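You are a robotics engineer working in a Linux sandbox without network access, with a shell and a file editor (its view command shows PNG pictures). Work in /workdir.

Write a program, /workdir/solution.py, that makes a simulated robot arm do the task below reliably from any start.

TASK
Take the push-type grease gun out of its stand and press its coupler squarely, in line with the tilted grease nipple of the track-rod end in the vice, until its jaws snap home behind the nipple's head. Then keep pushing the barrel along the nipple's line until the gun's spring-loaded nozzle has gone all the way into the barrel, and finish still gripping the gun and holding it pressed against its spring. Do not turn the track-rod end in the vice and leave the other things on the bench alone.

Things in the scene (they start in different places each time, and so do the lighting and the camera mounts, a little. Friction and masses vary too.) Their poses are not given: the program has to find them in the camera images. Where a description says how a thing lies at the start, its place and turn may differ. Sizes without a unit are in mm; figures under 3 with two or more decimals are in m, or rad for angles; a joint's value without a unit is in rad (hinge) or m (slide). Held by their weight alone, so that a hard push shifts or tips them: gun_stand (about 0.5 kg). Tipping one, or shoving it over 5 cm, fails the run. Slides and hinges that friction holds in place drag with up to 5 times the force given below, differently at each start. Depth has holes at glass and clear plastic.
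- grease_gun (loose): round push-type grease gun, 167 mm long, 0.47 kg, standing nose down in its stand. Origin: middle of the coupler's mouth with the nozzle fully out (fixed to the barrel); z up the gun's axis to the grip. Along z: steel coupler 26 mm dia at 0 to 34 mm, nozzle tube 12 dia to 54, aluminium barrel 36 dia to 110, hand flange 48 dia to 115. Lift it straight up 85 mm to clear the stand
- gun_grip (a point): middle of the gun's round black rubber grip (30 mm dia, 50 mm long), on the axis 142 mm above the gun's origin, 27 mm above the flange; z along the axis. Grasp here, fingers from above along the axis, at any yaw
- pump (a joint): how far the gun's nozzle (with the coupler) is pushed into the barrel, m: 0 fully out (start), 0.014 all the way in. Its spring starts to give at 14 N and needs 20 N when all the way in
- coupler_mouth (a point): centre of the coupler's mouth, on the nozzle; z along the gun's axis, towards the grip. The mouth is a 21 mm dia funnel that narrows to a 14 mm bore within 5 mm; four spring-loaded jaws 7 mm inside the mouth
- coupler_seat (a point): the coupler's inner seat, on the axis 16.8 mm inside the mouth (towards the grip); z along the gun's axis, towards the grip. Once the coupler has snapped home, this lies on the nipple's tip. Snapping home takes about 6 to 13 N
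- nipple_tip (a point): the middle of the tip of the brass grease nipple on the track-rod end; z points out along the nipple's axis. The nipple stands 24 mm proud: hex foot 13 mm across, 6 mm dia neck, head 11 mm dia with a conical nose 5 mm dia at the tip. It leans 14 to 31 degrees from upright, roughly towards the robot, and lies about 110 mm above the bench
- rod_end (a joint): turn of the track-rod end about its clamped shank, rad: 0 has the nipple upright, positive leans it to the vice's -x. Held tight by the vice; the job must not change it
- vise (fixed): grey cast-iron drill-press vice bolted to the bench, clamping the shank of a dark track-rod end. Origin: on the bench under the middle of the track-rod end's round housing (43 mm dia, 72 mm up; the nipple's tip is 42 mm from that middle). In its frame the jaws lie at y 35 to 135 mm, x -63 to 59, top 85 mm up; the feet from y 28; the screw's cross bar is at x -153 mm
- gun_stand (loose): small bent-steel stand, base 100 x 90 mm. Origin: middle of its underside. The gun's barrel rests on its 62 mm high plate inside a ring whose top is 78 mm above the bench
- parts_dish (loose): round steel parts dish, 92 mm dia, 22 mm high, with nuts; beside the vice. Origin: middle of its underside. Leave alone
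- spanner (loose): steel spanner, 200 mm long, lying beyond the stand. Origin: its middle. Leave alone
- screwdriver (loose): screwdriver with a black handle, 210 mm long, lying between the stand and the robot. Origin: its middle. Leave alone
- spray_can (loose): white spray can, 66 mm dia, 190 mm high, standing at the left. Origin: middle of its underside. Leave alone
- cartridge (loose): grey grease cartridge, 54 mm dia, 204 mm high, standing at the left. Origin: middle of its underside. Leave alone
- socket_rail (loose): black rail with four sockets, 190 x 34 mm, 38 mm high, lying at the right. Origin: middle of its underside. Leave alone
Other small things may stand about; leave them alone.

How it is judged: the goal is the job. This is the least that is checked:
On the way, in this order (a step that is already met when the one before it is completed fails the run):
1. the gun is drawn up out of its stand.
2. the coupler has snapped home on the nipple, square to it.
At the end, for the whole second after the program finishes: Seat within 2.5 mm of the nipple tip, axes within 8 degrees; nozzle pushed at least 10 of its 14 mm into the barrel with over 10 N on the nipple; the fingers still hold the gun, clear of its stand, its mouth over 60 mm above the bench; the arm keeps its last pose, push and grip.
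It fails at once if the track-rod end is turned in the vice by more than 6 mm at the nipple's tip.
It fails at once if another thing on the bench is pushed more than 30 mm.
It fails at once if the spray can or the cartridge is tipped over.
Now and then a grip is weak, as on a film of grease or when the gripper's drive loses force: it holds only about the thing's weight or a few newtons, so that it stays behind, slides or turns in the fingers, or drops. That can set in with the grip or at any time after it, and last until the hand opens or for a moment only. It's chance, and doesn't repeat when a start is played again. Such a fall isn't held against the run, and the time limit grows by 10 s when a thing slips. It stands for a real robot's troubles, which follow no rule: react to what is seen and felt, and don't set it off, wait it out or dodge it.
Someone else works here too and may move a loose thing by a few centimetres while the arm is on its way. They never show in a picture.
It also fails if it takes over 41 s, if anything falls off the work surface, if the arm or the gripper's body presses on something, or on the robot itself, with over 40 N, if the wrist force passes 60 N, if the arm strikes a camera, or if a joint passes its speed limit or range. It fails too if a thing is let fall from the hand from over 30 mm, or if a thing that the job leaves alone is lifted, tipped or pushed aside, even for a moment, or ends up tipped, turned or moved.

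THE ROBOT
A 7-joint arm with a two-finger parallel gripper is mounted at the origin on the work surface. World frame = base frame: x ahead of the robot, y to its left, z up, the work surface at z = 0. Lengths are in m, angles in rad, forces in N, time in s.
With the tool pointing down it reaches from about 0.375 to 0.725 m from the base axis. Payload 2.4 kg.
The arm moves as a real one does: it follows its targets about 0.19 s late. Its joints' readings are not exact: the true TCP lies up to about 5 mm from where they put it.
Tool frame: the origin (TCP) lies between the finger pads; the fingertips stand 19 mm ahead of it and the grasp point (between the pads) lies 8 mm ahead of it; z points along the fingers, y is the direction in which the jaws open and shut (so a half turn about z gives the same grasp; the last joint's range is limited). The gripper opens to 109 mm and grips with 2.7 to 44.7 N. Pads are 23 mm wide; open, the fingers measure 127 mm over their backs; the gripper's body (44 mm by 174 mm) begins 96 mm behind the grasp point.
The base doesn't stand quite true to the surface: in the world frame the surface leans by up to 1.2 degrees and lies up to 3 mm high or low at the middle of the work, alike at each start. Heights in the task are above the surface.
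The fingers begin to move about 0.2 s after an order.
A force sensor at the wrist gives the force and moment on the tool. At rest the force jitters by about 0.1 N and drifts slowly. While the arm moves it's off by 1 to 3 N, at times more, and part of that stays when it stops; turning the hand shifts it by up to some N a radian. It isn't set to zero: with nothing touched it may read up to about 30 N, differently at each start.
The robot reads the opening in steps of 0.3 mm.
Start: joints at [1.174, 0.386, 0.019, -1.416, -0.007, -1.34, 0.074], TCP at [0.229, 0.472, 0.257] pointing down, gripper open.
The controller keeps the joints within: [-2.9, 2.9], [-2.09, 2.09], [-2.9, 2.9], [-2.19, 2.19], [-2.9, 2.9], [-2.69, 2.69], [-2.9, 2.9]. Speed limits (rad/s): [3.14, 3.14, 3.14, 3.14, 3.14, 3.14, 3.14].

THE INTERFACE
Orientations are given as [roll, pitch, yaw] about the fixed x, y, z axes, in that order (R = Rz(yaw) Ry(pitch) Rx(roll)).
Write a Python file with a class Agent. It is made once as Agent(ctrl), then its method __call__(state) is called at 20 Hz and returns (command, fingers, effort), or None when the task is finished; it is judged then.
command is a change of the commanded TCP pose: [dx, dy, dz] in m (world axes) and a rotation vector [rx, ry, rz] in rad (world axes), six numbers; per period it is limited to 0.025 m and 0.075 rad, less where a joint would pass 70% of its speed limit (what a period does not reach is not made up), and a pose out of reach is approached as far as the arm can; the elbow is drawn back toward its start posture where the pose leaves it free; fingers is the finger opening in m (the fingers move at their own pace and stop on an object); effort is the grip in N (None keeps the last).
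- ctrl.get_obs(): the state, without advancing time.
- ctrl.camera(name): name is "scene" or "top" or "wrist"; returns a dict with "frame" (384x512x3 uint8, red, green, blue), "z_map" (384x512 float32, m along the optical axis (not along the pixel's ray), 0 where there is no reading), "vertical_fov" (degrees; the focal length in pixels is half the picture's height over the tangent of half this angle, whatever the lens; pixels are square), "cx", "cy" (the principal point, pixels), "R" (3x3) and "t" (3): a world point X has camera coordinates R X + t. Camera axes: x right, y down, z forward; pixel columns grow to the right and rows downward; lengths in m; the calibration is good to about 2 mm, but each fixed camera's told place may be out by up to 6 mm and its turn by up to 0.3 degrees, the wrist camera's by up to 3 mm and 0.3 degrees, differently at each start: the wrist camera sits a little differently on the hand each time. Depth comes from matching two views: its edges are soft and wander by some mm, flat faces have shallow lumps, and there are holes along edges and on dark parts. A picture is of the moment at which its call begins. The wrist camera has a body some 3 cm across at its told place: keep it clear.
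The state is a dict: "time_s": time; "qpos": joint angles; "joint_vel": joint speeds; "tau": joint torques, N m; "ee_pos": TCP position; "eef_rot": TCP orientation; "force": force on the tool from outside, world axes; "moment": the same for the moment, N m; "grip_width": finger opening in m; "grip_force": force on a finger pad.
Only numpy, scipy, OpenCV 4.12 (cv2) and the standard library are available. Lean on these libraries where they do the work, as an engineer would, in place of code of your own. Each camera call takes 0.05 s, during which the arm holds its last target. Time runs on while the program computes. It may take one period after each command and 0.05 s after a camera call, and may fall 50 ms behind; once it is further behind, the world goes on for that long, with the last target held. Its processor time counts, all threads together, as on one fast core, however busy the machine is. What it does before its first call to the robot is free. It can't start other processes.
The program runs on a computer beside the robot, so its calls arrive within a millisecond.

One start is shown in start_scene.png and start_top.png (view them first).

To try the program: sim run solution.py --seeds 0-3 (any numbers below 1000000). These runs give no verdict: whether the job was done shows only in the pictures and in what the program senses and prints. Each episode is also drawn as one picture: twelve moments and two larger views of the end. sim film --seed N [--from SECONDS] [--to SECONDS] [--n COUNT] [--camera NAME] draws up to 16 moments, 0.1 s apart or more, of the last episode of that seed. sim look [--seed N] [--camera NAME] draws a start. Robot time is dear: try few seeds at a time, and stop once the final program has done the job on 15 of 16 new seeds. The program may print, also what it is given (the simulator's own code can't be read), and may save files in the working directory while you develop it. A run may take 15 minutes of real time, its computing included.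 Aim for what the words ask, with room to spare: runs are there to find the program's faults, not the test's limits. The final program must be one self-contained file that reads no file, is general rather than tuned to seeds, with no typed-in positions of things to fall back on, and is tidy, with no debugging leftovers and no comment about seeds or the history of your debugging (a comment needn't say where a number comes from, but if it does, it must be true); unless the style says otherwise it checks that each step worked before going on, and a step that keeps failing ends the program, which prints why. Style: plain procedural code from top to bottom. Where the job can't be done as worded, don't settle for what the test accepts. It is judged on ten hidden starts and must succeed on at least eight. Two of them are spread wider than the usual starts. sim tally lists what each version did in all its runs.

View /workdir/start_scene.png

View /workdir/start_top.png

```bash
cd /workdir; ls -la; sim --help; sim run --help; sim look --help; sim film --help; nproc; python3 -c "import sys,numpy,scipy,cv2;print(sys.version,numpy.__version__,scipy.__version__,cv2.__version__)"; python3 -c "import matplotlib"
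```

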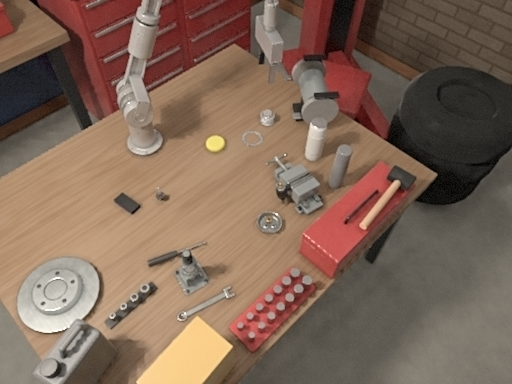

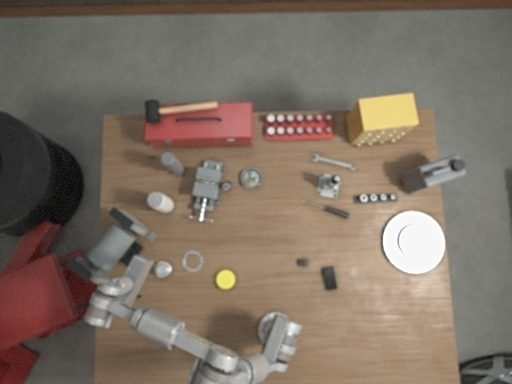

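```text
total 548
drwxr-xr-x  3 agent agent   4096 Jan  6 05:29 .
drwxr-xr-x 23 root  root    4096 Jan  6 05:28 ..
drwxr-xr-x  2 agent agent   4096 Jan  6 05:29 pics
-rw-r--r--  1 agent agent 285260 Jan  1  1970 start_scene.png
-rw-r--r--  1 agent agent 258813 Jan  1  1970 start_top.png
usage: sim [-h] {run,look,film,tally} ...

positional arguments:
  {run,look,film,tally}

options:
  -h, --help            show this help message and exit
usage: sim run [-h] [--seeds SEEDS] [--film] program

positional arguments:
  program

options:
  -h, --help     show this help message and exit
  --seeds SEEDS
  --film
usage: sim look [-h] [--seed SEED] [--camera CAMERA]

options:
  -h, --help       show this help message and exit
  --seed SEED
  --camera CAMERA
usage: sim film [-h] [--seed SEED] [--from START] [--to STOP] [--n N]
                [--camera CAMERA]

options:
  -h, --help       show this help message and exit
  --seed SEED
  --from START
  --to STOP
  --n N
  --camera CAMERA
4
3.13.15 (main, Aug  5 2026, 12:25:43) [GCC 15.3.0] 2.3.5 1.16.1 4.12.0
Traceback (most recent call last):
  File "<string>", line 1, in <module>
    import matplotlib
ModuleNotFoundError: No module named 'matplotlib'
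```

```bash
cd /workdir; sim look --seed 1 --camera wrist; sim look --seed 1 --camera top;  sim look --seed 2 --camera scene; ls pics
```

```bash
cd /workdir; mkdir -p d; cat > probe0.py <<'E'
import numpy as np, pickle, time, os
np.set_printoptions(precision=4,suppress=True)
class Agent:
    def __init__(s,ctrl):
        s.c=ctrl
    def __call__(s,st):
        print(st)
        out={'st':st}
        for n in ['scene','top','wrist']:
            c=s.c.camera(n); out[n]=c
            print(n,{k:v for k,v in c.items() if k not in('frame','z_map')}, -c['R'].T@c['t'])
        k=len([f for f in os.listdir('/workdir/d') if f.startswith('p0_')])
        pickle.dump(out,open('/workdir/d/p0_%d.pkl'%k,'wb'))
        return None
E
sim run probe0.py --seeds 0-5; ls d pics
```

```text
picture: /workdir/pics/look_1.png
picture: /workdir/pics/look_2.png
picture: /workdir/pics/look_3.png
look_1.png
look_2.png
look_3.png
```

```text
seed 0: ran (1.45 s)
  peaks (forces smoothed over 0.04 s; joint_speed as a share of its limit): {'wrist_N': 0.24, 'joint_speed': 0.0}
  printed:
    {'time_s': 0.0, 'qpos': array([ 1.1764,  0.3883,  0.0219, -1.4193, -0.0048, -1.3378,  0.0753]), 'joint_vel': array([-0.0011, -0.0003, -0.001 ,  0.0001,  0.0002,  0.0034,  0.0003]), 'tau': array([ -0.4953, -19.5506,  -1.0568,   8.432 ,  -0.3858,  -0.0557,
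             0.0426]), 'ee_pos': array([0.226 , 0.4734, 0.2549]), 'eef_rot': array([-3.1383,  0.0039,  1.1225]), 'force': array([  5.2263,   9.885 , -16.5472]), 'moment': array([ 0.2307, -0.3033, -0.1102]), 'grip_force': 0.0, 'grip_width': 0.10888500000000001}
    scene {'vertical_fov': 49.206219132448794, 'cx': 250.0780278398205, 'cy': 197.01164958977068, 'R': array([[ 0.7163,  0.6978,  0.0012],
           [ 0.5606, -0.5746, -0.5963],
           [-0.4154,  0.4278, -0.8028]]), 't': array([-0.441 , -0.2087,  1.8113])} [ 1.1853 -0.587   1.3302]
    top {'vertical_fov': 55.21625164212473, 'cx': 255.03503510392684, 'cy': 196.04005083801158, 'R': array([[ 0.0109, -0.9999, -0.0105],
           [-0.9914, -0.0095, -0.1302],
           [ 0.1301,  0.0118, -0.9914]]), 't': array([0.0609, 0.5714, 1.5271])} [0.3671 0.0482 1.5891]
    wrist {'vertical_fov': 65.64061378585846, 'cx': 253.851921452532, 'cy': 186.89882900120986, 'R': array([[ 0.9011, -0.4337, -0.0037],
           [-0.4191, -0.8729,  0.2498],
           [-0.1115, -0.2236, -0.9683]]), 't': array([0.0086, 0.4769, 0.5485])} [0.2532 0.5426 0.412 ]
seed 1: ran (1.45 s)
  peaks (forces smoothed over 0.04 s; joint_speed as a share of its limit): {'wrist_N': 0.24, 'joint_speed': 0.0}
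  printed:
    {'time_s': 0.0, 'qpos': array([ 1.1764,  0.3883,  0.0218, -1.4193, -0.0048, -1.3377,  0.0752]), 'joint_vel': array([-0.001 ,  0.0001,  0.001 ,  0.001 ,  0.0003,  0.0026,  0.0006]), 'tau': array([ -0.4894, -19.5062,  -1.0355,   8.4848,  -0.3463,  -0.0386,
             0.0419]), 'ee_pos': array([0.226 , 0.4734, 0.2549]), 'eef_rot': array([-3.1383,  0.0039,  1.1226]), 'force': array([ 1.4279, -9.5377, -4.27  ]), 'moment': array([-0.099 ,  0.0322, -0.1221]), 'grip_force': 0.0, 'grip_width': 0.10888500000000001}
    scene {'vertical_fov': 49.206219132448794, 'cx': 250.0780278398205, 'cy': 197.01164958977068, 'R': array([[ 0.74  ,  0.6725, -0.0133],
           [ 0.5459, -0.612 , -0.5722],
           [-0.3929,  0.4162, -0.82  ]]), 't': array([-0.4669, -0.2233,  1.7866])} [ 1.1694 -0.5663  1.3311]
    top {'vertical_fov': 55.21625164212473, 'cx': 255.03503510392684, 'cy': 196.04005083801158, 'R': array([[ 0.0144, -0.9999,  0.0085],
           [-0.9908, -0.0154, -0.1341],
           [ 0.1342, -0.0065, -0.9909]]), 't': array([0.0504, 0.5746, 1.5083])} [0.3662 0.0691 1.5712]
    wrist {'vertical_fov': 65.64061378585846, 'cx': 253.851921452532, 'cy': 186.89882900120986, 'R': array([[ 0.9011, -0.4337, -0.0037],
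           [-0.4191, -0.8729,  0.2498],
           [-0.1115, -0.2236, -0.9683]]), 't': array([0.0086, 0.4769, 0.5485])} [0.2532 0.5426 0.412 ]
seed 2: ran (1.45 s)
  peaks (forces smoothed over 0.04 s; joint_speed as a share of its limit): {'wrist_N': 0.24, 'joint_speed': 0.0}
  printed:
    {'time_s': 0.0, 'qpos': array([ 1.1765,  0.3883,  0.0218, -1.4193, -0.0048, -1.3377,  0.0752]), 'joint_vel': array([ 0.0006,  0.0005,  0.0005, -0.0007,  0.0002,  0.002 ,  0.0003]), 'tau': array([ -0.4961, -19.5469,  -1.1018,   8.4315,  -0.3736,  -0.0527,
            -0.0054]), 'ee_pos': array([0.226 , 0.4734, 0.2549]), 'eef_rot': array([-3.1383,  0.0038,  1.1226]), 'force': array([ -0.3922,  -3.5407, -14.2307]), 'moment': array([ 0.1427,  0.1883, -0.0522]), 'grip_force': 0.0, 'grip_width': 0.10888500000000001}
    scene {'vertical_fov': 49.206219132448794, 'cx': 250.0780278398205, 'cy': 197.01164958977068, 'R': array([[ 0.7297,  0.6838,  0.0068],
           [ 0.5551, -0.5865, -0.5899],
           [-0.3993,  0.4342, -0.8075]]), 't': array([-0.4703, -0.1896,  1.776 ])} [ 1.1577 -0.5607  1.3254]
    top {'vertical_fov': 55.21625164212473, 'cx': 255.03503510392684, 'cy': 196.04005083801158, 'R': array([[ 0.0019, -0.9994, -0.0349],
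           [-0.9916,  0.0026, -0.1296],
           [ 0.1296,  0.0349, -0.991 ]]), 't': array([0.0946, 0.5646, 1.5094])} [0.364  0.0404 1.5722]
    wrist {'vertical_fov': 65.64061378585846, 'cx': 253.851921452532, 'cy': 186.89882900120986, 'R': array([[ 0.9011, -0.4337, -0.0037],
           [-0.4191, -0.8729,  0.2498],
           [-0.1115, -0.2236, -0.9683]]), 't': array([0.0087, 0.4768, 0.5485])} [0.2532 0.5426 0.412 ]
seed 3: ran (1.45 s)
  peaks (forces smoothed over 0.04 s; joint_speed as a share of its limit): {'wrist_N': 0.24, 'joint_speed': 0.0}
  printed:
    {'time_s': 0.0, 'qpos': array([ 1.1765,  0.3883,  0.0218, -1.4193, -0.0047, -1.3377,  0.0752]), 'joint_vel': array([ 0.    ,  0.0007, -0.0004, -0.0004, -0.0003,  0.0011,  0.0001]), 'tau': array([ -0.4511, -19.528 ,  -1.0786,   8.391 ,  -0.3748,  -0.0269,
             0.0511]), 'ee_pos': array([0.226 , 0.4734, 0.2549]), 'eef_rot': array([-3.1382,  0.0039,  1.1225]), 'force': array([4.7004, 0.0658, 0.6044]), 'moment': array([ 0.0024, -0.0667, -0.0351]), 'grip_force': 0.0, 'grip_width': 0.10888500000000001}
    scene {'vertical_fov': 49.206219132448794, 'cx': 250.0780278398205, 'cy': 197.01164958977068, 'R': array([[ 0.7198,  0.6941, -0.005 ],
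           [ 0.5606, -0.5855, -0.5856],
           [-0.4094,  0.4188, -0.8106]]), 't': array([-0.4496, -0.2105,  1.7905])} [ 1.1747 -0.5609  1.3258]
    top {'vertical_fov': 55.21625164212473, 'cx': 255.03503510392684, 'cy': 196.04005083801158, 'R': array([[ 0.0147, -0.9998, -0.0134],
           [-0.995 , -0.0134, -0.0989],
           [ 0.0987,  0.0148, -0.995 ]]), 't': array([0.0523, 0.5506, 1.5573])} [0.3934 0.0366 1.6046]
    wrist {'vertical_fov': 65.64061378585846, 'cx': 253.851921452532, 'cy': 186.89882900120986, 'R': array([[ 0.9011, -0.4337, -0.0037],
           [-0.4191, -0.8729,  0.2498],
           [-0.1115, -0.2236, -0.9683]]), 't': array([0.0086, 0.4769, 0.5485])} [0.2532 0.5426 0.412 ]
seed 4: ran (1.45 s)
  peaks (forces smoothed over 0.04 s; joint_speed as a share of its limit): {'wrist_N': 0.24, 'joint_speed': 0.0}
  printed:
    {'time_s': 0.0, 'qpos': array([ 1.1765,  0.3883,  0.0218, -1.4192, -0.0048, -1.3377,  0.0752]), 'joint_vel': array([-0.0004, -0.0004, -0.0007,  0.0004,  0.0001,  0.0016,  0.0001]), 'tau': array([ -0.4802, -19.5828,  -1.0948,   8.4397,  -0.395 ,   0.0057,
            -0.0162]), 'ee_pos': array([0.226 , 0.4734, 0.2549]), 'eef_rot': array([-3.1382,  0.0039,  1.1226]), 'force': array([-11.7944,  -1.0635,  -3.5233]), 'moment': array([ 0.0176,  0.3579, -0.1274]), 'grip_force': 0.0, 'grip_width': 0.10888500000000001}
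    scene {'vertical_fov': 49.206219132448794, 'cx': 250.0780278398205, 'cy': 197.01164958977068, 'R': array([[ 0.6838,  0.7297,  0.0068],
           [ 0.5808, -0.5386, -0.6104],
           [-0.4418,  0.4213, -0.7921]]), 't': array([-0.4121, -0.1974,  1.8148])} [ 1.1981 -0.5702  1.3197]
    top {'vertical_fov': 55.21625164212473, 'cx': 255.03503510392684, 'cy': 196.04005083801158, 'R': array([[-0.0273, -0.9995, -0.0149],
           [-0.9911,  0.029 , -0.1297],
           [ 0.1301,  0.0112, -0.9914]]), 't': array([0.0738, 0.5855, 1.5305])} [0.3832 0.0397 1.5944]
    wrist {'vertical_fov': 65.64061378585846, 'cx': 253.851921452532, 'cy': 186.89882900120986, 'R': array([[ 0.9011, -0.4337, -0.0037],
           [-0.4191, -0.8729,  0.2498],
           [-0.1115, -0.2236, -0.9683]]), 't': array([0.0086, 0.4769, 0.5485])} [0.2532 0.5426 0.412 ]
seed 5: ran (1.45 s)
  peaks (forces smoothed over 0.04 s; joint_speed as a share of its limit): {'wrist_N': 0.24, 'joint_speed': 0.0}
  printed:
    {'time_s': 0.0, 'qpos': array([ 1.1765,  0.3883,  0.0218, -1.4193, -0.0048, -1.3378,  0.0752]), 'joint_vel': array([-0.0006, -0.0008,  0.0002,  0.0001,  0.0001,  0.0004, -0.0005]), 'tau': array([ -0.4617, -19.5936,  -1.0542,   8.3706,  -0.403 ,  -0.0637,
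             0.0607]), 'ee_pos': array([0.226 , 0.4734, 0.2549]), 'eef_rot': array([-3.1382,  0.004 ,  1.1226]), 'force': array([  2.1955, -11.6026,  -2.2927]), 'moment': array([-0.6938, -0.2251,  0.4896]), 'grip_force': 0.0, 'grip_width': 0.10888500000000001}
    scene {'vertical_fov': 49.206219132448794, 'cx': 250.0780278398205, 'cy': 197.01164958977068, 'R': array([[ 0.7126,  0.7015, -0.0053],
           [ 0.5631, -0.5765, -0.5921],
           [-0.4184,  0.419 , -0.8059]]), 't': array([-0.4493, -0.2149,  1.8073])} [ 1.1974 -0.5658  1.3268]
    top {'vertical_fov': 55.21625164212473, 'cx': 255.03503510392684, 'cy': 196.04005083801158, 'R': array([[-0.0069, -1.    , -0.0065],
           [-0.9923,  0.0077, -0.1233],
           [ 0.1233,  0.0056, -0.9923]]), 't': array([0.0609, 0.5648, 1.5442])} [0.3705 0.0478 1.6024]
    wrist {'vertical_fov': 65.64061378585846, 'cx': 253.851921452532, 'cy': 186.89882900120986, 'R': array([[ 0.9011, -0.4337, -0.0037],
           [-0.4191, -0.8729,  0.2498],
           [-0.1115, -0.2236, -0.9683]]), 't': array([0.0086, 0.4768, 0.5485])} [0.2532 0.5426 0.412 ]
6 run
d:
p0_0.pkl
p0_1.pkl
p0_2.pkl
p0_3.pkl
p0_4.pkl
p0_5.pkl

pics:
look_1.png
look_2.png
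look_3.png
```

```bash
cd /workdir; cat > v0.py <<'E'
import numpy as np,pickle,cv2
def cloud(c):
    z=c['z_map'];f=192/np.tan(np.radians(c['vertical_fov'])/2)
    v,u=np.mgrid[:384,:512]
    P=np.stack([(u-c['cx'])/f*z,(v-c['cy'])/f*z,z],-1)
    return (P-c['t'])@c['R']
if __name__=='__main__':
  rows=[]
  for k in range(6):
    d=pickle.load(open(f'd/p0_{k}.pkl','rb'));c=d['top']
    W=cloud(c);h=cv2.applyColorMap(np.clip(W[...,2]/0.22*255,0,255).astype('u1'),cv2.COLORMAP_TURBO);h[c['z_map']==0]=0
    im=np.hstack([c['frame'][110:260,120:420,::-1],h[110:260,120:420]])
    rows.append(cv2.resize(im,None,fx=3,fy=3,interpolation=cv2.INTER_CUBIC))
  cv2.imwrite('pics/a.png',np.vstack(rows[:3]));cv2.imwrite('pics/b.png',np.vstack(rows[3:]))
E
python3 v0.py
```

View /workdir/pics/a.png

View /workdir/pics/b.png

View /workdir/pics/look_1.png

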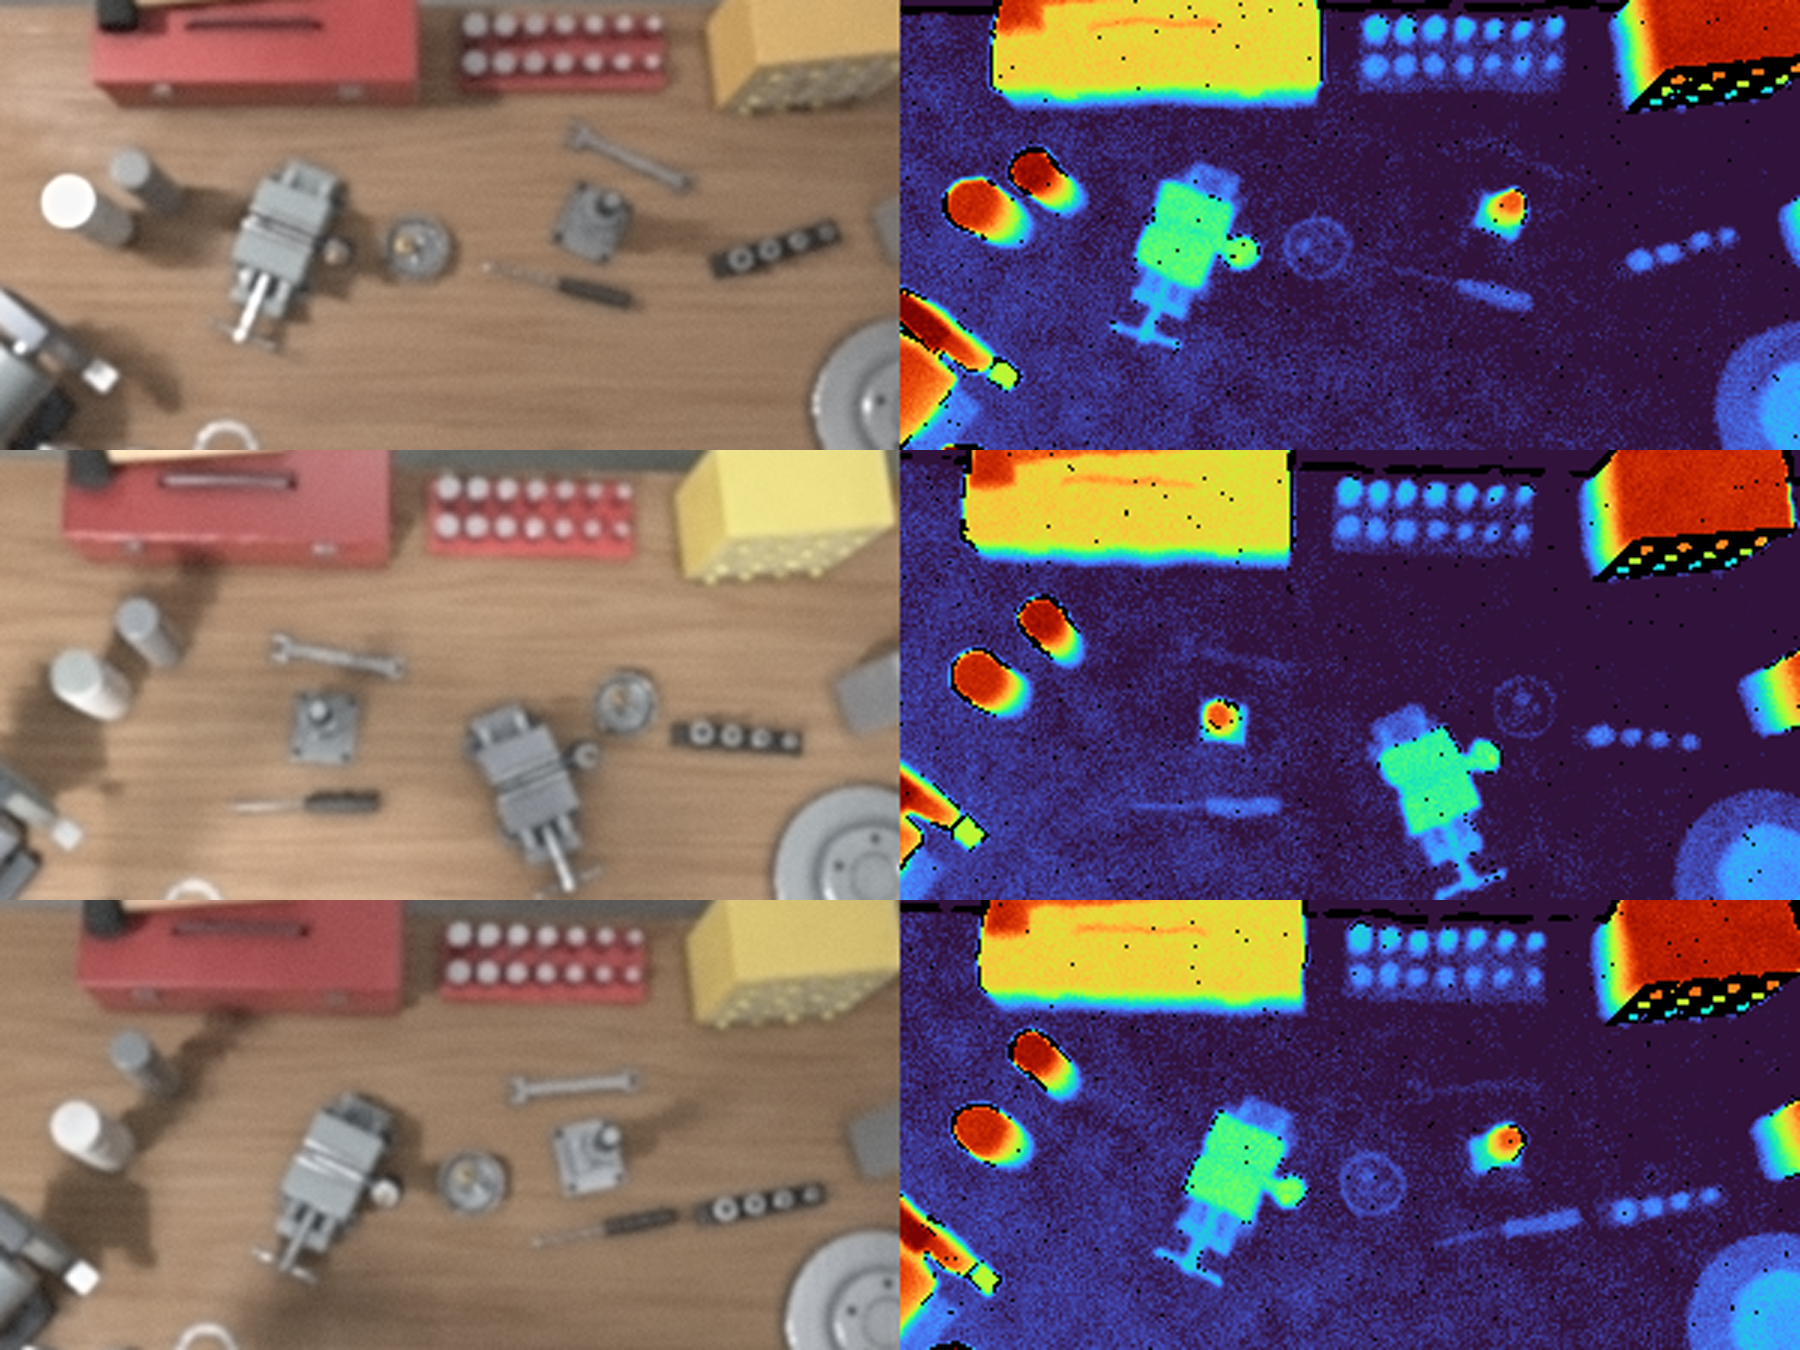

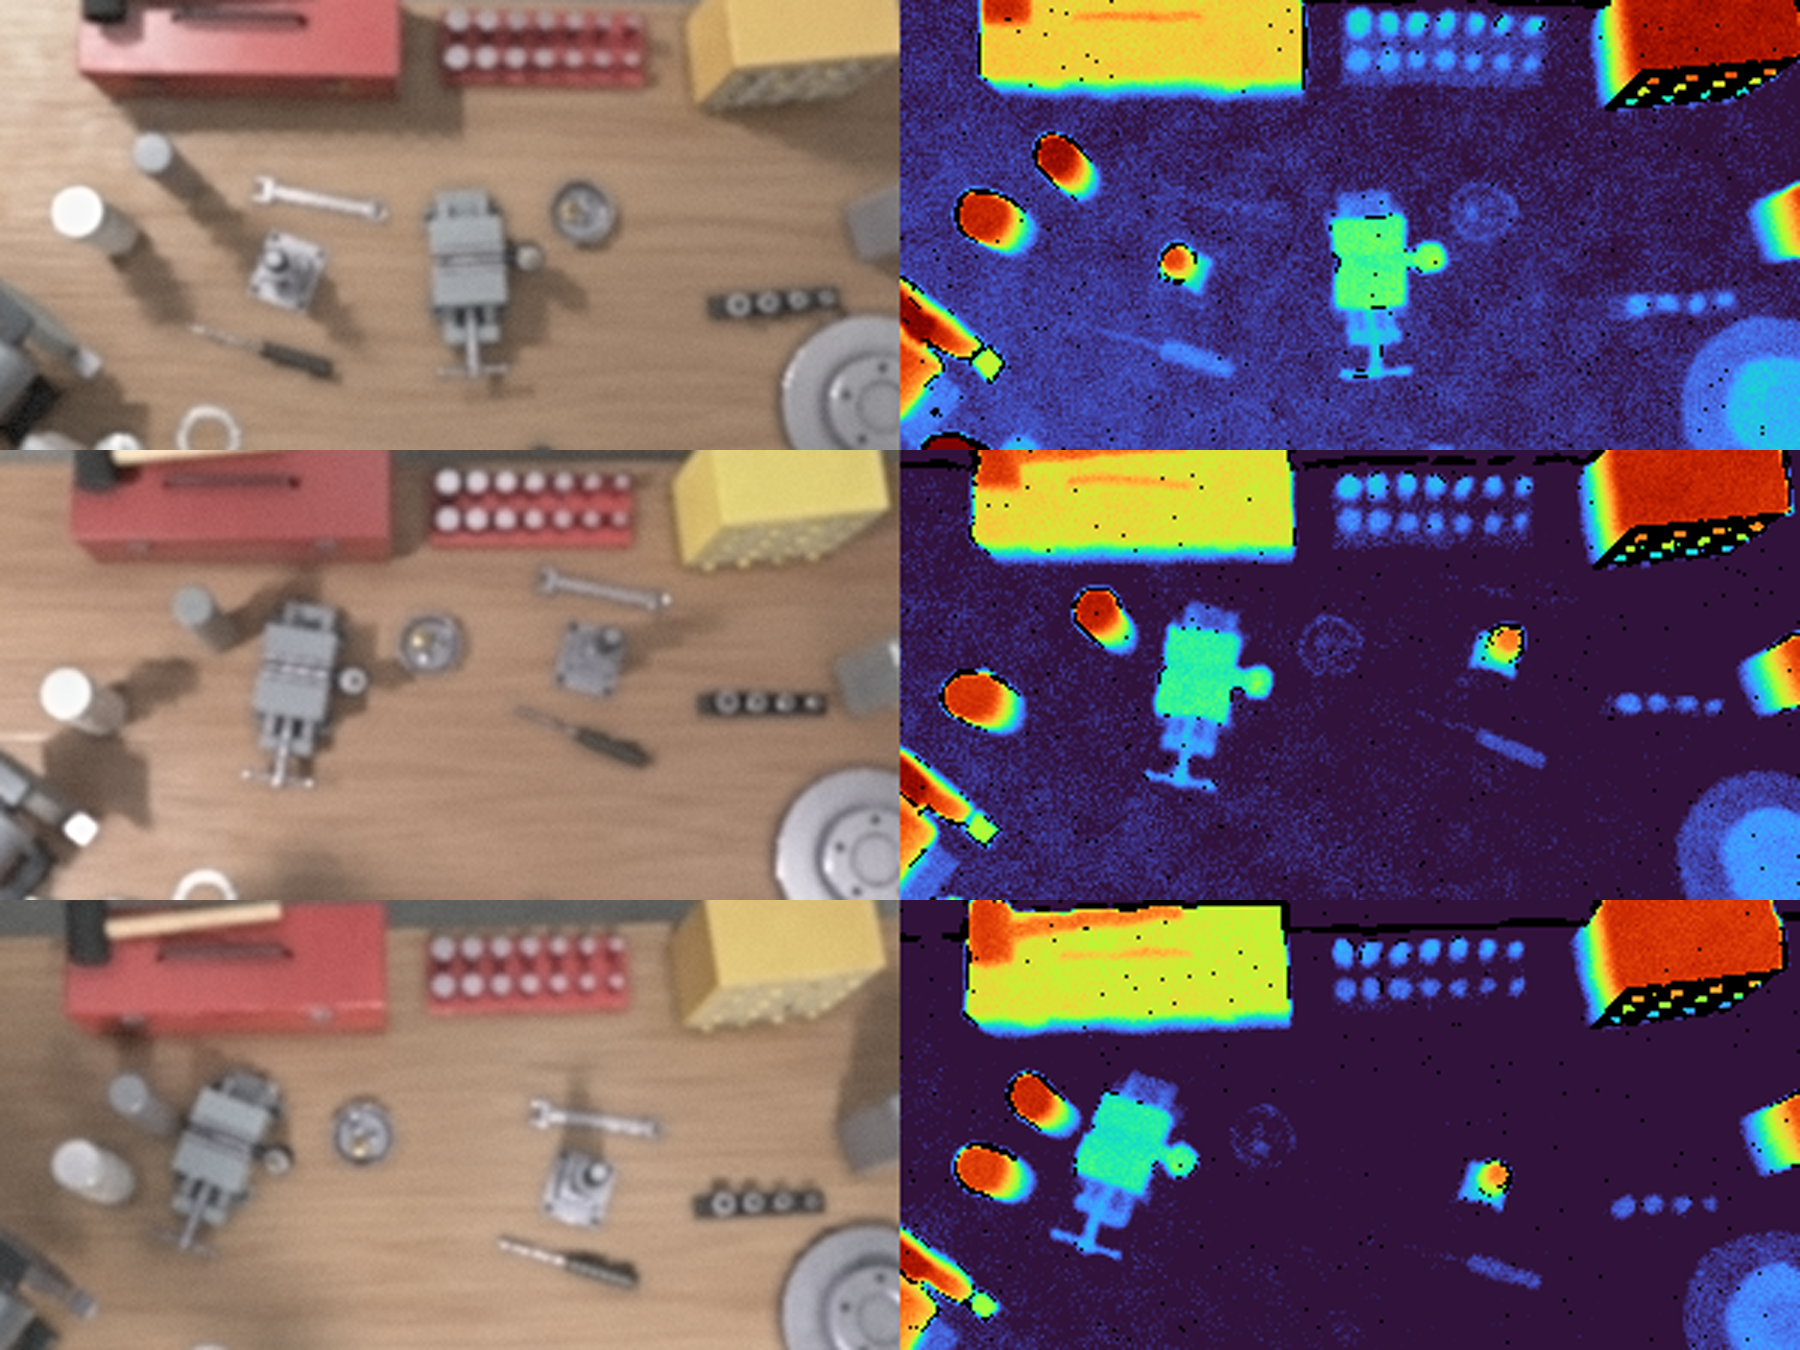

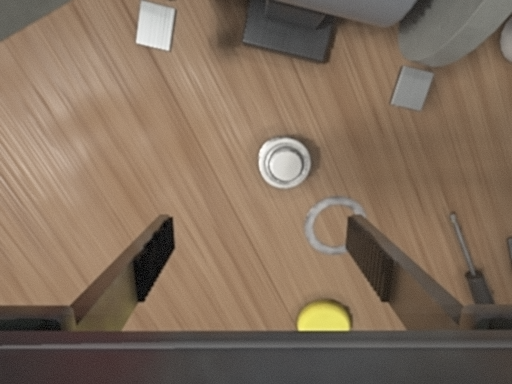

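```bash
cd /workdir; cat > lib0.py <<'E'
import numpy as np, cv2
from scipy import ndimage
from scipy.spatial.transform import Rotation as Rot
def focal(cam): return cam['z_map'].shape[0]/2/np.tan(np.radians(cam['vertical_fov'])/2)
def cloud(cam):
    z=cam['z_map'];f=focal(cam)
    v,u=np.mgrid[:z.shape[0],:z.shape[1]]
    P=np.stack([(u-cam['cx'])/f*z,(v-cam['cy'])/f*z,z],-1)
    return (P-cam['t'])@cam['R']
def bench_plane(P):
    r=np.hypot(P[:,0],P[:,1])
    Q=P[(r<0.8)&(r>0.2)&(P[:,0]>0.1)&(abs(P[:,2])<0.03)][::3]
    A=np.c_[Q[:,:2],np.ones(len(Q))];k=np.ones(len(Q),bool)
    for tol in (0.012,0.008,0.005,0.005):
        c=np.linalg.lstsq(A[k],Q[k,2],rcond=None)[0];k=abs(A@c-Q[:,2])<tol
    return c
CELL=0.005;X0=np.array([0.1,-0.6]);SH=(160,240)
def hmap(P,c):
    h=P[:,2]-P[:,:2]@c[:2]-c[2]
    ij=np.round((P[:,:2]-X0)/CELL).astype(int)
    k=(ij>=0).all(1)&(ij<SH).all(1)&(h>-0.02)
    H=np.full(SH,-1,np.float32);np.maximum.at(H,tuple(ij[k].T),h[k])
    gap=H<-0.5
    H[gap]=ndimage.median_filter(H,3)[gap]
    return np.maximum(H,0)
def find_vice(H):
    level=((H>0.065)&(H<0.12)).astype('f4');low=(H<0.055).astype('f4')
    n=36;gx,gy=np.mgrid[-n:n+1,-n:n+1]*CELL;best=(-9,)
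    for yaw in np.radians(np.arange(-80,81,4)):
        x=np.cos(yaw)*gx+np.sin(yaw)*gy;y=-np.sin(yaw)*gx+np.cos(yaw)*gy
        box=np.maximum(abs(x+0.002)-0.061,abs(y-0.085)-0.05);r=np.hypot(x,y)
        jaws=box<-0.003;hous=r<0.019;rim=(box>0.005)&(box<0.02)&(r>0.045);ring=(r>0.028)&(r<0.045)&(y<0.015)
        s=cv2.filter2D(level,-1,(jaws/jaws.sum()+0.5*hous/hous.sum()).astype('f4'))+cv2.filter2D(low,-1,(rim/rim.sum()+0.5*ring/ring.sum()).astype('f4'))
        i=np.unravel_index(s.argmax(),s.shape)
        if s[i]>best[0]:best=(s[i]/1,X0+np.array(i)*CELL,yaw)
    return best
def find_gun(H):
    n=12;r=np.hypot(*np.mgrid[-n:n+1,-n:n+1])*CELL
    top=r<0.011;ring=(r>0.026)&(r<0.04)
    s=cv2.filter2D(((H>0.15)&(H<0.19)).astype('f4'),-1,(top/top.sum()).astype('f4'))+cv2.filter2D((H<0.13).astype('f4'),-1,(ring/ring.sum()).astype('f4'))
    i=np.unravel_index(s.argmax(),s.shape)
    return s[i],X0+np.array(i)*CELL,H[i]
if __name__=='__main__':
    import pickle,time
    np.set_printoptions(precision=4,suppress=True)
    for k in range(6):
        d=pickle.load(open(f'd/p0_{k}.pkl','rb'));c=d['top'];t=time.time()
        P=cloud(c)[c['z_map']>0];pl=bench_plane(P);H=hmap(P,pl)
        print(pl,find_vice(H),find_gun(H),time.time()-t)
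        st=d['st'];w=d['wrist'];R=Rot.from_euler('xyz',st['eef_rot']).as_matrix()
    print(R.T@(-w['R'].T@w['t']-st['ee_pos']),R.T@w['R'].T)
    W=(cloud(w)-st['ee_pos'])@R
    z=w['z_map'];h=cv2.applyColorMap(np.clip(z/0.5*255,0,255).astype('u1'),cv2.COLORMAP_TURBO);h[z==0]=0
    cv2.imwrite('pics/a.png',np.hstack([w['frame'][...,::-1],h]))
E
python3 lib0.py
```

View /workdir/pics/a.png

```text
[-0.0132  0.0118  0.0093] (np.float32(2.9587097), array([0.57, 0.18]), np.float64(-0.3490658503988659)) (np.float32(2.0), array([ 0.62, -0.18]), np.float32(0.17951968)) 0.40682506561279297
[-0.0149  0.0149  0.0091] (np.float32(2.9202003), array([ 0.51 , -0.185]), np.float64(0.4188790204786391)) (np.float32(2.0), array([0.545, 0.17 ]), np.float32(0.17455389)) 0.2941319942474365
[-0.0167  0.0105  0.0131] (np.float32(2.969439), array([0.52, 0.09]), np.float64(-0.4188790204786391)) (np.float32(2.0), array([ 0.58, -0.2 ]), np.float32(0.1732481)) 0.29489612579345703
[-0.0167  0.0075  0.0166] (np.float32(2.9490004), array([ 0.55 , -0.115]), np.float64(0.06981317007977318)) (np.float32(2.0), array([0.53, 0.23]), np.float32(0.17873925)) 0.31890344619750977
[-0.013   0.011   0.0054] (np.float32(2.9587364), array([0.6  , 0.125]), np.float64(-0.20943951023931956)) (np.float32(2.0), array([ 0.64, -0.21]), np.float32(0.17026821)) 0.24261879920959473
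[-0.0149  0.0126  0.0005] (np.float32(2.9697325), array([0.585, 0.235]), np.float64(-0.4188790204786391)) (np.float32(1.9230769), array([ 0.54 , -0.195]), np.float32(0.17559895)) 0.24432849884033203
[ 0.0735 -0.006  -0.1574] [[-0.0004 -0.9693 -0.2461]
 [ 1.     -0.0003 -0.0004]
 [ 0.0003 -0.2461  0.9693]]
```

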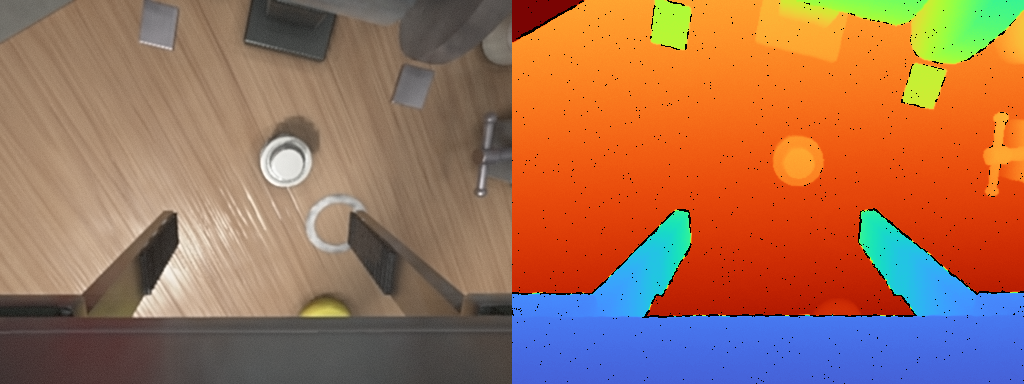

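```bash
cd /workdir; (sed '/^if __name__/,$d' lib0.py; cat <<'E'
import pickle,os
np.set_printoptions(precision=4,suppress=True,linewidth=200)
def pose(st): return st['ee_pos'].copy(),Rot.from_euler('xyz',st['eef_rot'])
def down(yaw): return Rot.from_euler('xyz',[np.pi,0,yaw])
class A: pass
def step(a,p,R):
    d=np.r_[p-a.p,(R*a.R.inv()).as_rotvec()];a.p=p;a.R=R
    a.st=yield d,a.f,a.e
    a.log.append((a.st,a.p,a.R.as_rotvec()))
def wait(a,t):
    for _ in range(round(t/0.05)): yield from step(a,a.p,a.R)
def move(a,p,R,v=0.3,w=0.9):
    p0,R0=a.p,a.R;rv=(R*R0.inv()).as_rotvec()
    n=int(max(np.linalg.norm(p-p0)/v,np.linalg.norm(rv)/w,0.25)*1.5/0.05)+1
    for i in range(1,n+1):
        s=i/n;s=s*s*(3-2*s)
        yield from step(a,p0+s*(p-p0),Rot.from_rotvec(s*rv)*R0)
def snap(a,name,cam='wrist'):
    st=a.c.get_obs();c=a.c.camera(cam);a.out[name]=(st,c);p,R=pose(st)
    print(name,round(st['time_s'],2),p,'err',(p-a.p)*1e3,np.degrees((R*a.R.inv()).as_rotvec()),st['qpos'],st['force'],st['grip_width'],st['grip_force'])
    return c
def run(a):
    a.p,a.R=pose(a.st);a.f=0.109;a.e=44.7;a.log=[];a.out={}
    c=snap(a,'top','top');P=cloud(c)[c['z_map']>0];pl=bench_plane(P);H=hmap(P,pl)
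    _,v,yaw=find_vice(H);_,g,_=find_gun(H)
    n=np.r_[-pl[:2],1];n/=np.linalg.norm(n);B=Rot.align_vectors([n],[[0,0,1]])[0]
    V=B*Rot.from_euler('z',yaw);hc=np.r_[v,v@pl[:2]+pl[2]]+0.072*n
    a.out['vice']=(hc,V.as_matrix(),g,pl)
    yield from move(a,a.p+[0.03,-0.03,0.04],a.R)
    Rv=V*down(np.pi/2)
    yield from move(a,hc+V.apply([-0.015,0,0.22]),Rv);yield from wait(a,.5);snap(a,'n0')
    yield from move(a,hc+V.apply([-0.015,0,0.085]),Rv);yield from wait(a,.5);snap(a,'n1')
    T=V*Rot.from_euler('y',-0.39);Rt=T*down(np.pi/2)
    yield from move(a,hc+T.apply([0,0,0.085]),Rt);yield from wait(a,.5);snap(a,'n2')
    yield from move(a,hc+T.apply([0,0.06,0.085]),Rt);yield from wait(a,.5);snap(a,'n3')
    T2=T*Rot.from_euler('x',-0.45);
    yield from move(a,hc+T2.apply([0,0,0.085]),T2*down(np.pi/2));yield from wait(a,.5);snap(a,'n4')
    yield from move(a,hc+T.apply([0,0,0.2]),Rt);yield from wait(a,.5);snap(a,'n5')
    gb=np.r_[g,g@pl[:2]+pl[2]];Rg=B*down(np.pi/2)
    yield from move(a,gb+0.27*n,Rg);yield from wait(a,.5);snap(a,'g0')
    yield from move(a,gb+0.215*n,Rg);yield from wait(a,.5);c=snap(a,'g1')
    P=cloud(c)[c['z_map']>0];h=(P-gb)@n;k=(np.linalg.norm((P-gb)[:,:2],axis=1)<0.035)&(h>0.14)&(h<0.19)
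    top=np.percentile(h[k],80);k&=h>top-0.004;t=P[k].mean(0);print('top',t,top,k.sum())
    yield from move(a,t+0.04*n,Rg);yield from move(a,t-0.025*n,Rg,v=0.1);yield from wait(a,.5);snap(a,'g2')
    a.f=0.0;yield from wait(a,1.5);snap(a,'g3')
    yield from move(a,a.p+0.12*n,Rg,v=0.12);yield from wait(a,.5);snap(a,'g4');snap(a,'s4','scene')
    yield from move(a,hc+T.apply([0,0,0.042+0.142+0.04]),Rt);yield from wait(a,.5);snap(a,'h0')
    yield from move(a,hc+T.apply([0,0,0.042+0.142+0.02]),Rt);yield from wait(a,.5);snap(a,'h1');snap(a,'s5','scene')
    a.out['log']=a.log
    k=len([f for f in os.listdir('/workdir/d') if f.startswith('p1_')])
    pickle.dump(a.out,open('/workdir/d/p1_%d.pkl'%k,'wb'))
class Agent:
    def __init__(s,ctrl): s.a=A();s.a.c=ctrl;s.g=None
    def __call__(s,st):
        try:
            if s.g is None: s.a.st=st;s.g=run(s.a);return next(s.g)
            return s.g.send(st)
        except StopIteration: return None
E
) > probe1.py; sim run probe1.py --seeds 0-1
```

```text
seed 0: ran (22.92 s, 0.12 s of it while the program computed)
  peaks (forces smoothed over 0.04 s; joint_speed as a share of its limit): {'wrist_N': 6.52, 'joint_speed': 0.45}
  printed:
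    top 0.0 [0.226  0.4734 0.2549] err [0. 0. 0.] [0. 0. 0.] [ 1.1764  0.3883  0.0219 -1.4193 -0.0048 -1.3378  0.0753] [  5.2263   9.885  -16.5472] 0.10888500000000001 0.0
    n0 3.27 [0.5148 0.0951 0.2998] err [3.035  1.1398 2.3493] [ 0.106  -0.2499  0.1552] [ 0.3068  0.3942 -0.1013 -1.2915  0.0538 -1.4677 -0.8777] [  4.9974  10.0801 -16.2243] 0.10888500000000001 0.0
    n1 4.53 [0.5128 0.0944 0.1656] err [ 3.3643 -0.9558  3.1398] [ 0.13   -0.3154 -0.2   ] [ 0.2892  0.4674 -0.0712 -1.5695  0.0524 -1.1146 -0.8766] [  5.0173  10.3082 -16.6641] 0.10888500000000001 0.0
    n2 5.72 [0.4971 0.102  0.1586] err [ 3.0704 -1.5669  2.1337] [ 0.1407 -0.2065 -0.2199] [ 0.6662  0.356  -0.2718 -1.9167 -0.3179 -0.6704 -0.4264] [  5.3402   9.7048 -16.7326] 0.10888500000000001 0.0
    n3 6.67 [0.525  0.1558 0.1592] err [ 2.7934 -0.7648  2.6686] [ 0.1649 -0.2937 -0.031 ] [ 0.6983  0.4314 -0.2294 -1.7907 -0.3158 -0.74   -0.3669] [  4.9003  10.2111 -16.559 ] 0.10888500000000001 0.0
    n4 8.03 [0.5173 0.1347 0.1511] err [ 3.2235 -0.1023  2.515 ] [ 0.1672 -0.4042  0.0681] [ 0.7523  0.6683 -0.23   -1.5128 -0.4078 -1.2318 -0.2531] [  5.2568   9.881  -17.2504] 0.10888500000000001 0.0
    n5 9.38 [0.4605 0.1218 0.2658] err [ 3.2135 -1.1598  2.1843] [ 0.0573 -0.2237 -0.0801] [ 0.7322  0.1724 -0.2218 -1.7992 -0.3286 -0.9915 -0.4067] [  5.4072  10.2296 -16.666 ] 0.10888500000000001 0.0
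    g0 11.68 [ 0.5883 -0.1971  0.2739] err [3.7557 0.7063 2.7646] [ 0.2119 -0.2396 -0.0116] [-0.2703  0.6134 -0.0017 -0.9978  0.0112 -1.5465 -1.8427] [  4.3193   9.3333 -16.4902] 0.10888500000000001 0.0
    g1 12.62 [ 0.5871 -0.1984  0.2187] err [ 3.4102 -1.1335  2.5361] [ 0.2191 -0.1896 -0.2037] [-0.2811  0.6248  0.0146 -1.1323  0.0016 -1.4015 -1.8368] [  4.7491  10.2528 -16.6211] 0.10888500000000001 0.0
    top [ 0.5884 -0.1961  0.1764] 0.17613529112819107 1127
    g2 14.57 [ 0.5912 -0.197   0.1539] err [ 3.2343 -1.1096  2.5127] [ 0.2198 -0.1869 -0.2102] [-0.2926  0.6668  0.0425 -1.2418 -0.0168 -1.2504 -1.8207] [  4.487    9.8574 -16.4168] 0.10888500000000001 0.0
    g3 16.12 [ 0.5908 -0.1969  0.1531] err [ 2.843  -1.0526  1.6867] [ 0.2577 -0.102  -0.366 ] [-0.3005  0.6655  0.0566 -1.2454 -0.0255 -1.25   -1.8118] [  3.1773  10.3392 -20.2903] 0.029325000000000004 44.70286846160889
    g4 18.18 [ 0.5932 -0.1982  0.2738] err [ 3.2469 -1.059   2.4072] [ 0.2214 -0.1865 -0.2052] [-0.318   0.6113  0.0987 -0.9941 -0.0459 -1.5552 -1.8028] [  4.9611  10.3616 -22.2698] 0.029325000000000004 44.700071811676025
    s4 18.23 [ 0.5932 -0.1982  0.2738] err [ 3.2339 -1.0358  2.4256] [ 0.2254 -0.1839 -0.208 ] [-0.3181  0.6112  0.099  -0.9941 -0.046  -1.5553 -1.8026] [  4.6556   9.9861 -22.0933] 0.029325000000000004 44.70020413398743
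    h0 20.57 [0.4522 0.1255 0.2896] err [ 2.6476 -1.5179  3.5294] [ 0.23   -0.3462 -0.1636] [ 0.5398  0.1025  0.0209 -1.8    -0.3677 -1.0704 -0.3669] [  5.4528   9.9109 -22.2214] 0.029325000000000004 44.70454216003418
    h1 21.52 [0.4592 0.1223 0.27  ] err [ 3.2539 -1.3864  2.6275] [ 0.0854 -0.3219 -0.0826] [ 0.5646  0.1333 -0.0242 -1.8242 -0.3717 -1.013  -0.3675] [  4.8218  10.8561 -22.1089] 0.029325000000000004 44.70483183860779
    s5 21.57 [0.4591 0.1223 0.2699] err [ 3.1758 -1.401   2.5146] [ 0.0855 -0.3106 -0.0845] [ 0.5661  0.1336 -0.0259 -1.8241 -0.3713 -1.0128 -0.3678] [  5.0522  10.6918 -22.192 ] 0.029325000000000004 44.704890847206116
seed 1: ran (24.77 s, 0.12 s of it while the program computed)
  peaks (forces smoothed over 0.04 s; joint_speed as a share of its limit): {'wrist_N': 5.31, 'joint_speed': 0.53}
  printed:
    top 0.0 [0.226  0.4734 0.2549] err [0. 0. 0.] [0. 0. 0.] [ 1.1764  0.3883  0.0218 -1.4193 -0.0048 -1.3377  0.0752] [ 1.4279 -9.5377 -4.27  ] 0.10888500000000001 0.0
    n0 4.52 [ 0.5049 -0.1945  0.2929] err [4.5636 1.0713 2.068 ] [ 0.2861 -0.0425  0.076 ] [-0.2443  0.4435 -0.1098 -1.2373  0.062  -1.4826 -2.3411] [ 1.9504 -8.8964 -4.3722] 0.10888500000000001 0.0
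    n1 5.77 [ 0.5019 -0.1946  0.1591] err [ 3.3875 -1.1144  3.2286] [ 0.2681 -0.1377 -0.2075] [-0.2665  0.5118 -0.0718 -1.5159  0.0557 -1.133  -2.3397] [ 1.2905 -8.6792 -4.1762] 0.10888500000000001 0.0
    n2 7.02 [ 0.4862 -0.2     0.1518] err [3.585  0.4706 2.1753] [0.3007 0.0271 0.2461] [-0.5615  0.3668  0.0516 -1.8022  0.428  -0.8045 -2.7776] [ 1.9308 -8.962  -3.9029] 0.10888500000000001 0.0
    n3 7.97 [ 0.4615 -0.147   0.1533] err [ 3.2926 -1.3246  2.5211] [ 0.3293 -0.0534 -0.1069] [-0.4797  0.2762  0.0488 -1.9361  0.4407 -0.7349 -2.7181] [ 2.0392 -9.1783 -3.9498] 0.10888500000000001 0.0
    n4 9.32 [ 0.4736 -0.1662  0.1455] err [ 3.1891 -0.9849  3.0597] [ 0.4478 -0.2241 -0.1188] [ 0.2354  0.3177 -0.4825 -2.1591 -0.0137 -0.1495 -2.0648] [ 1.1833 -8.212  -4.1852] 0.10888500000000001 0.0
    n5 10.67 [ 0.4474 -0.2198  0.2582] err [3.2632 0.0697 1.9314] [0.2683 0.0094 0.0743] [-0.5574  0.2337 -0.0591 -1.6648  0.4017 -1.0929 -2.7596] [ 1.4328 -8.8679 -4.2571] 0.10888500000000001 0.0
    g0 13.27 [0.5521 0.1646 0.2764] err [ 3.3501 -1.2512  2.6725] [ 0.2087 -0.2315 -0.2487] [ 0.2633  0.477   0.1304 -1.2122 -0.0387 -1.4579 -1.1828] [ 1.8206 -8.7195 -4.2888] 0.10888500000000001 0.0
    g1 14.22 [0.5513 0.1656 0.2217] err [ 3.2939 -1.117   3.0123] [ 0.2204 -0.2031 -0.2167] [ 0.2817  0.5033  0.099  -1.3266 -0.0269 -1.3165 -1.1918] [ 1.8539 -8.9767 -4.3554] 0.10888500000000001 0.0
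    top [0.5541 0.1692 0.1805] 0.17769902095787854 1151
    g2 16.17 [0.557  0.1684 0.1582] err [ 3.2419 -1.1539  2.682 ] [ 0.2166 -0.1968 -0.2138] [ 0.3011  0.5658  0.0688 -1.4098 -0.0166 -1.1701 -1.2014] [ 1.3043 -9.022  -4.0704] 0.10888500000000001 0.0
    g3 17.72 [0.5567 0.1683 0.1577] err [ 2.9506 -1.2061  2.2476] [ 0.2031 -0.1422 -0.2098] [ 0.3069  0.5676  0.0593 -1.4085 -0.011  -1.1703 -1.2058] [ 1.32   -9.1366 -5.5055] 0.029325000000000004 44.699857234954834
    g4 19.77 [0.5586 0.1666 0.2779] err [ 3.156  -1.0759  2.449 ] [ 0.2159 -0.1729 -0.2064] [ 0.2938  0.4999  0.0798 -1.1724 -0.0166 -1.4739 -1.2017] [ 1.3299 -9.3307 -9.479 ] 0.029325000000000004 44.699721336364746
    s4 19.82 [0.5586 0.1666 0.2779] err [ 3.1631 -1.0914  2.4661] [ 0.2145 -0.1727 -0.2101] [ 0.2938  0.4999  0.0798 -1.1723 -0.0166 -1.474  -1.2016] [ 1.3779 -9.2251 -9.168 ] 0.029325000000000004 44.69987869262695
    h0 22.42 [ 0.44   -0.2228  0.2813] err [3.9112 1.1166 2.8252] [ 0.3492 -0.0504  0.2009] [-0.5496  0.2151 -0.089  -1.6229  0.4011 -1.1583 -2.7588] [ 1.3122 -9.0423 -8.7728] 0.029325000000000004 44.70041513442993
    h1 23.37 [ 0.4462 -0.2216  0.2623] err [ 3.3813 -1.0415  2.3369] [ 0.3695 -0.0468 -0.106 ] [-0.5697  0.2293 -0.051  -1.6584  0.3996 -1.1035 -2.7561] [ 1.4335 -9.0786 -8.5638] 0.029325000000000004 44.70011293888092
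    s5 23.42 [ 0.4461 -0.2216  0.2621] err [ 3.3399 -1.0751  2.1856] [ 0.3746 -0.0314 -0.1096] [-0.5709  0.2293 -0.0495 -1.6587  0.3991 -1.1033 -2.7557] [ 1.5848 -8.7394 -8.53  ] 0.029325000000000004 44.70028102397919
seed 0 drawn, picture: /workdir/pics/film_8_0.png
seed 1 drawn, picture: /workdir/pics/film_8_1.png
2 run
```

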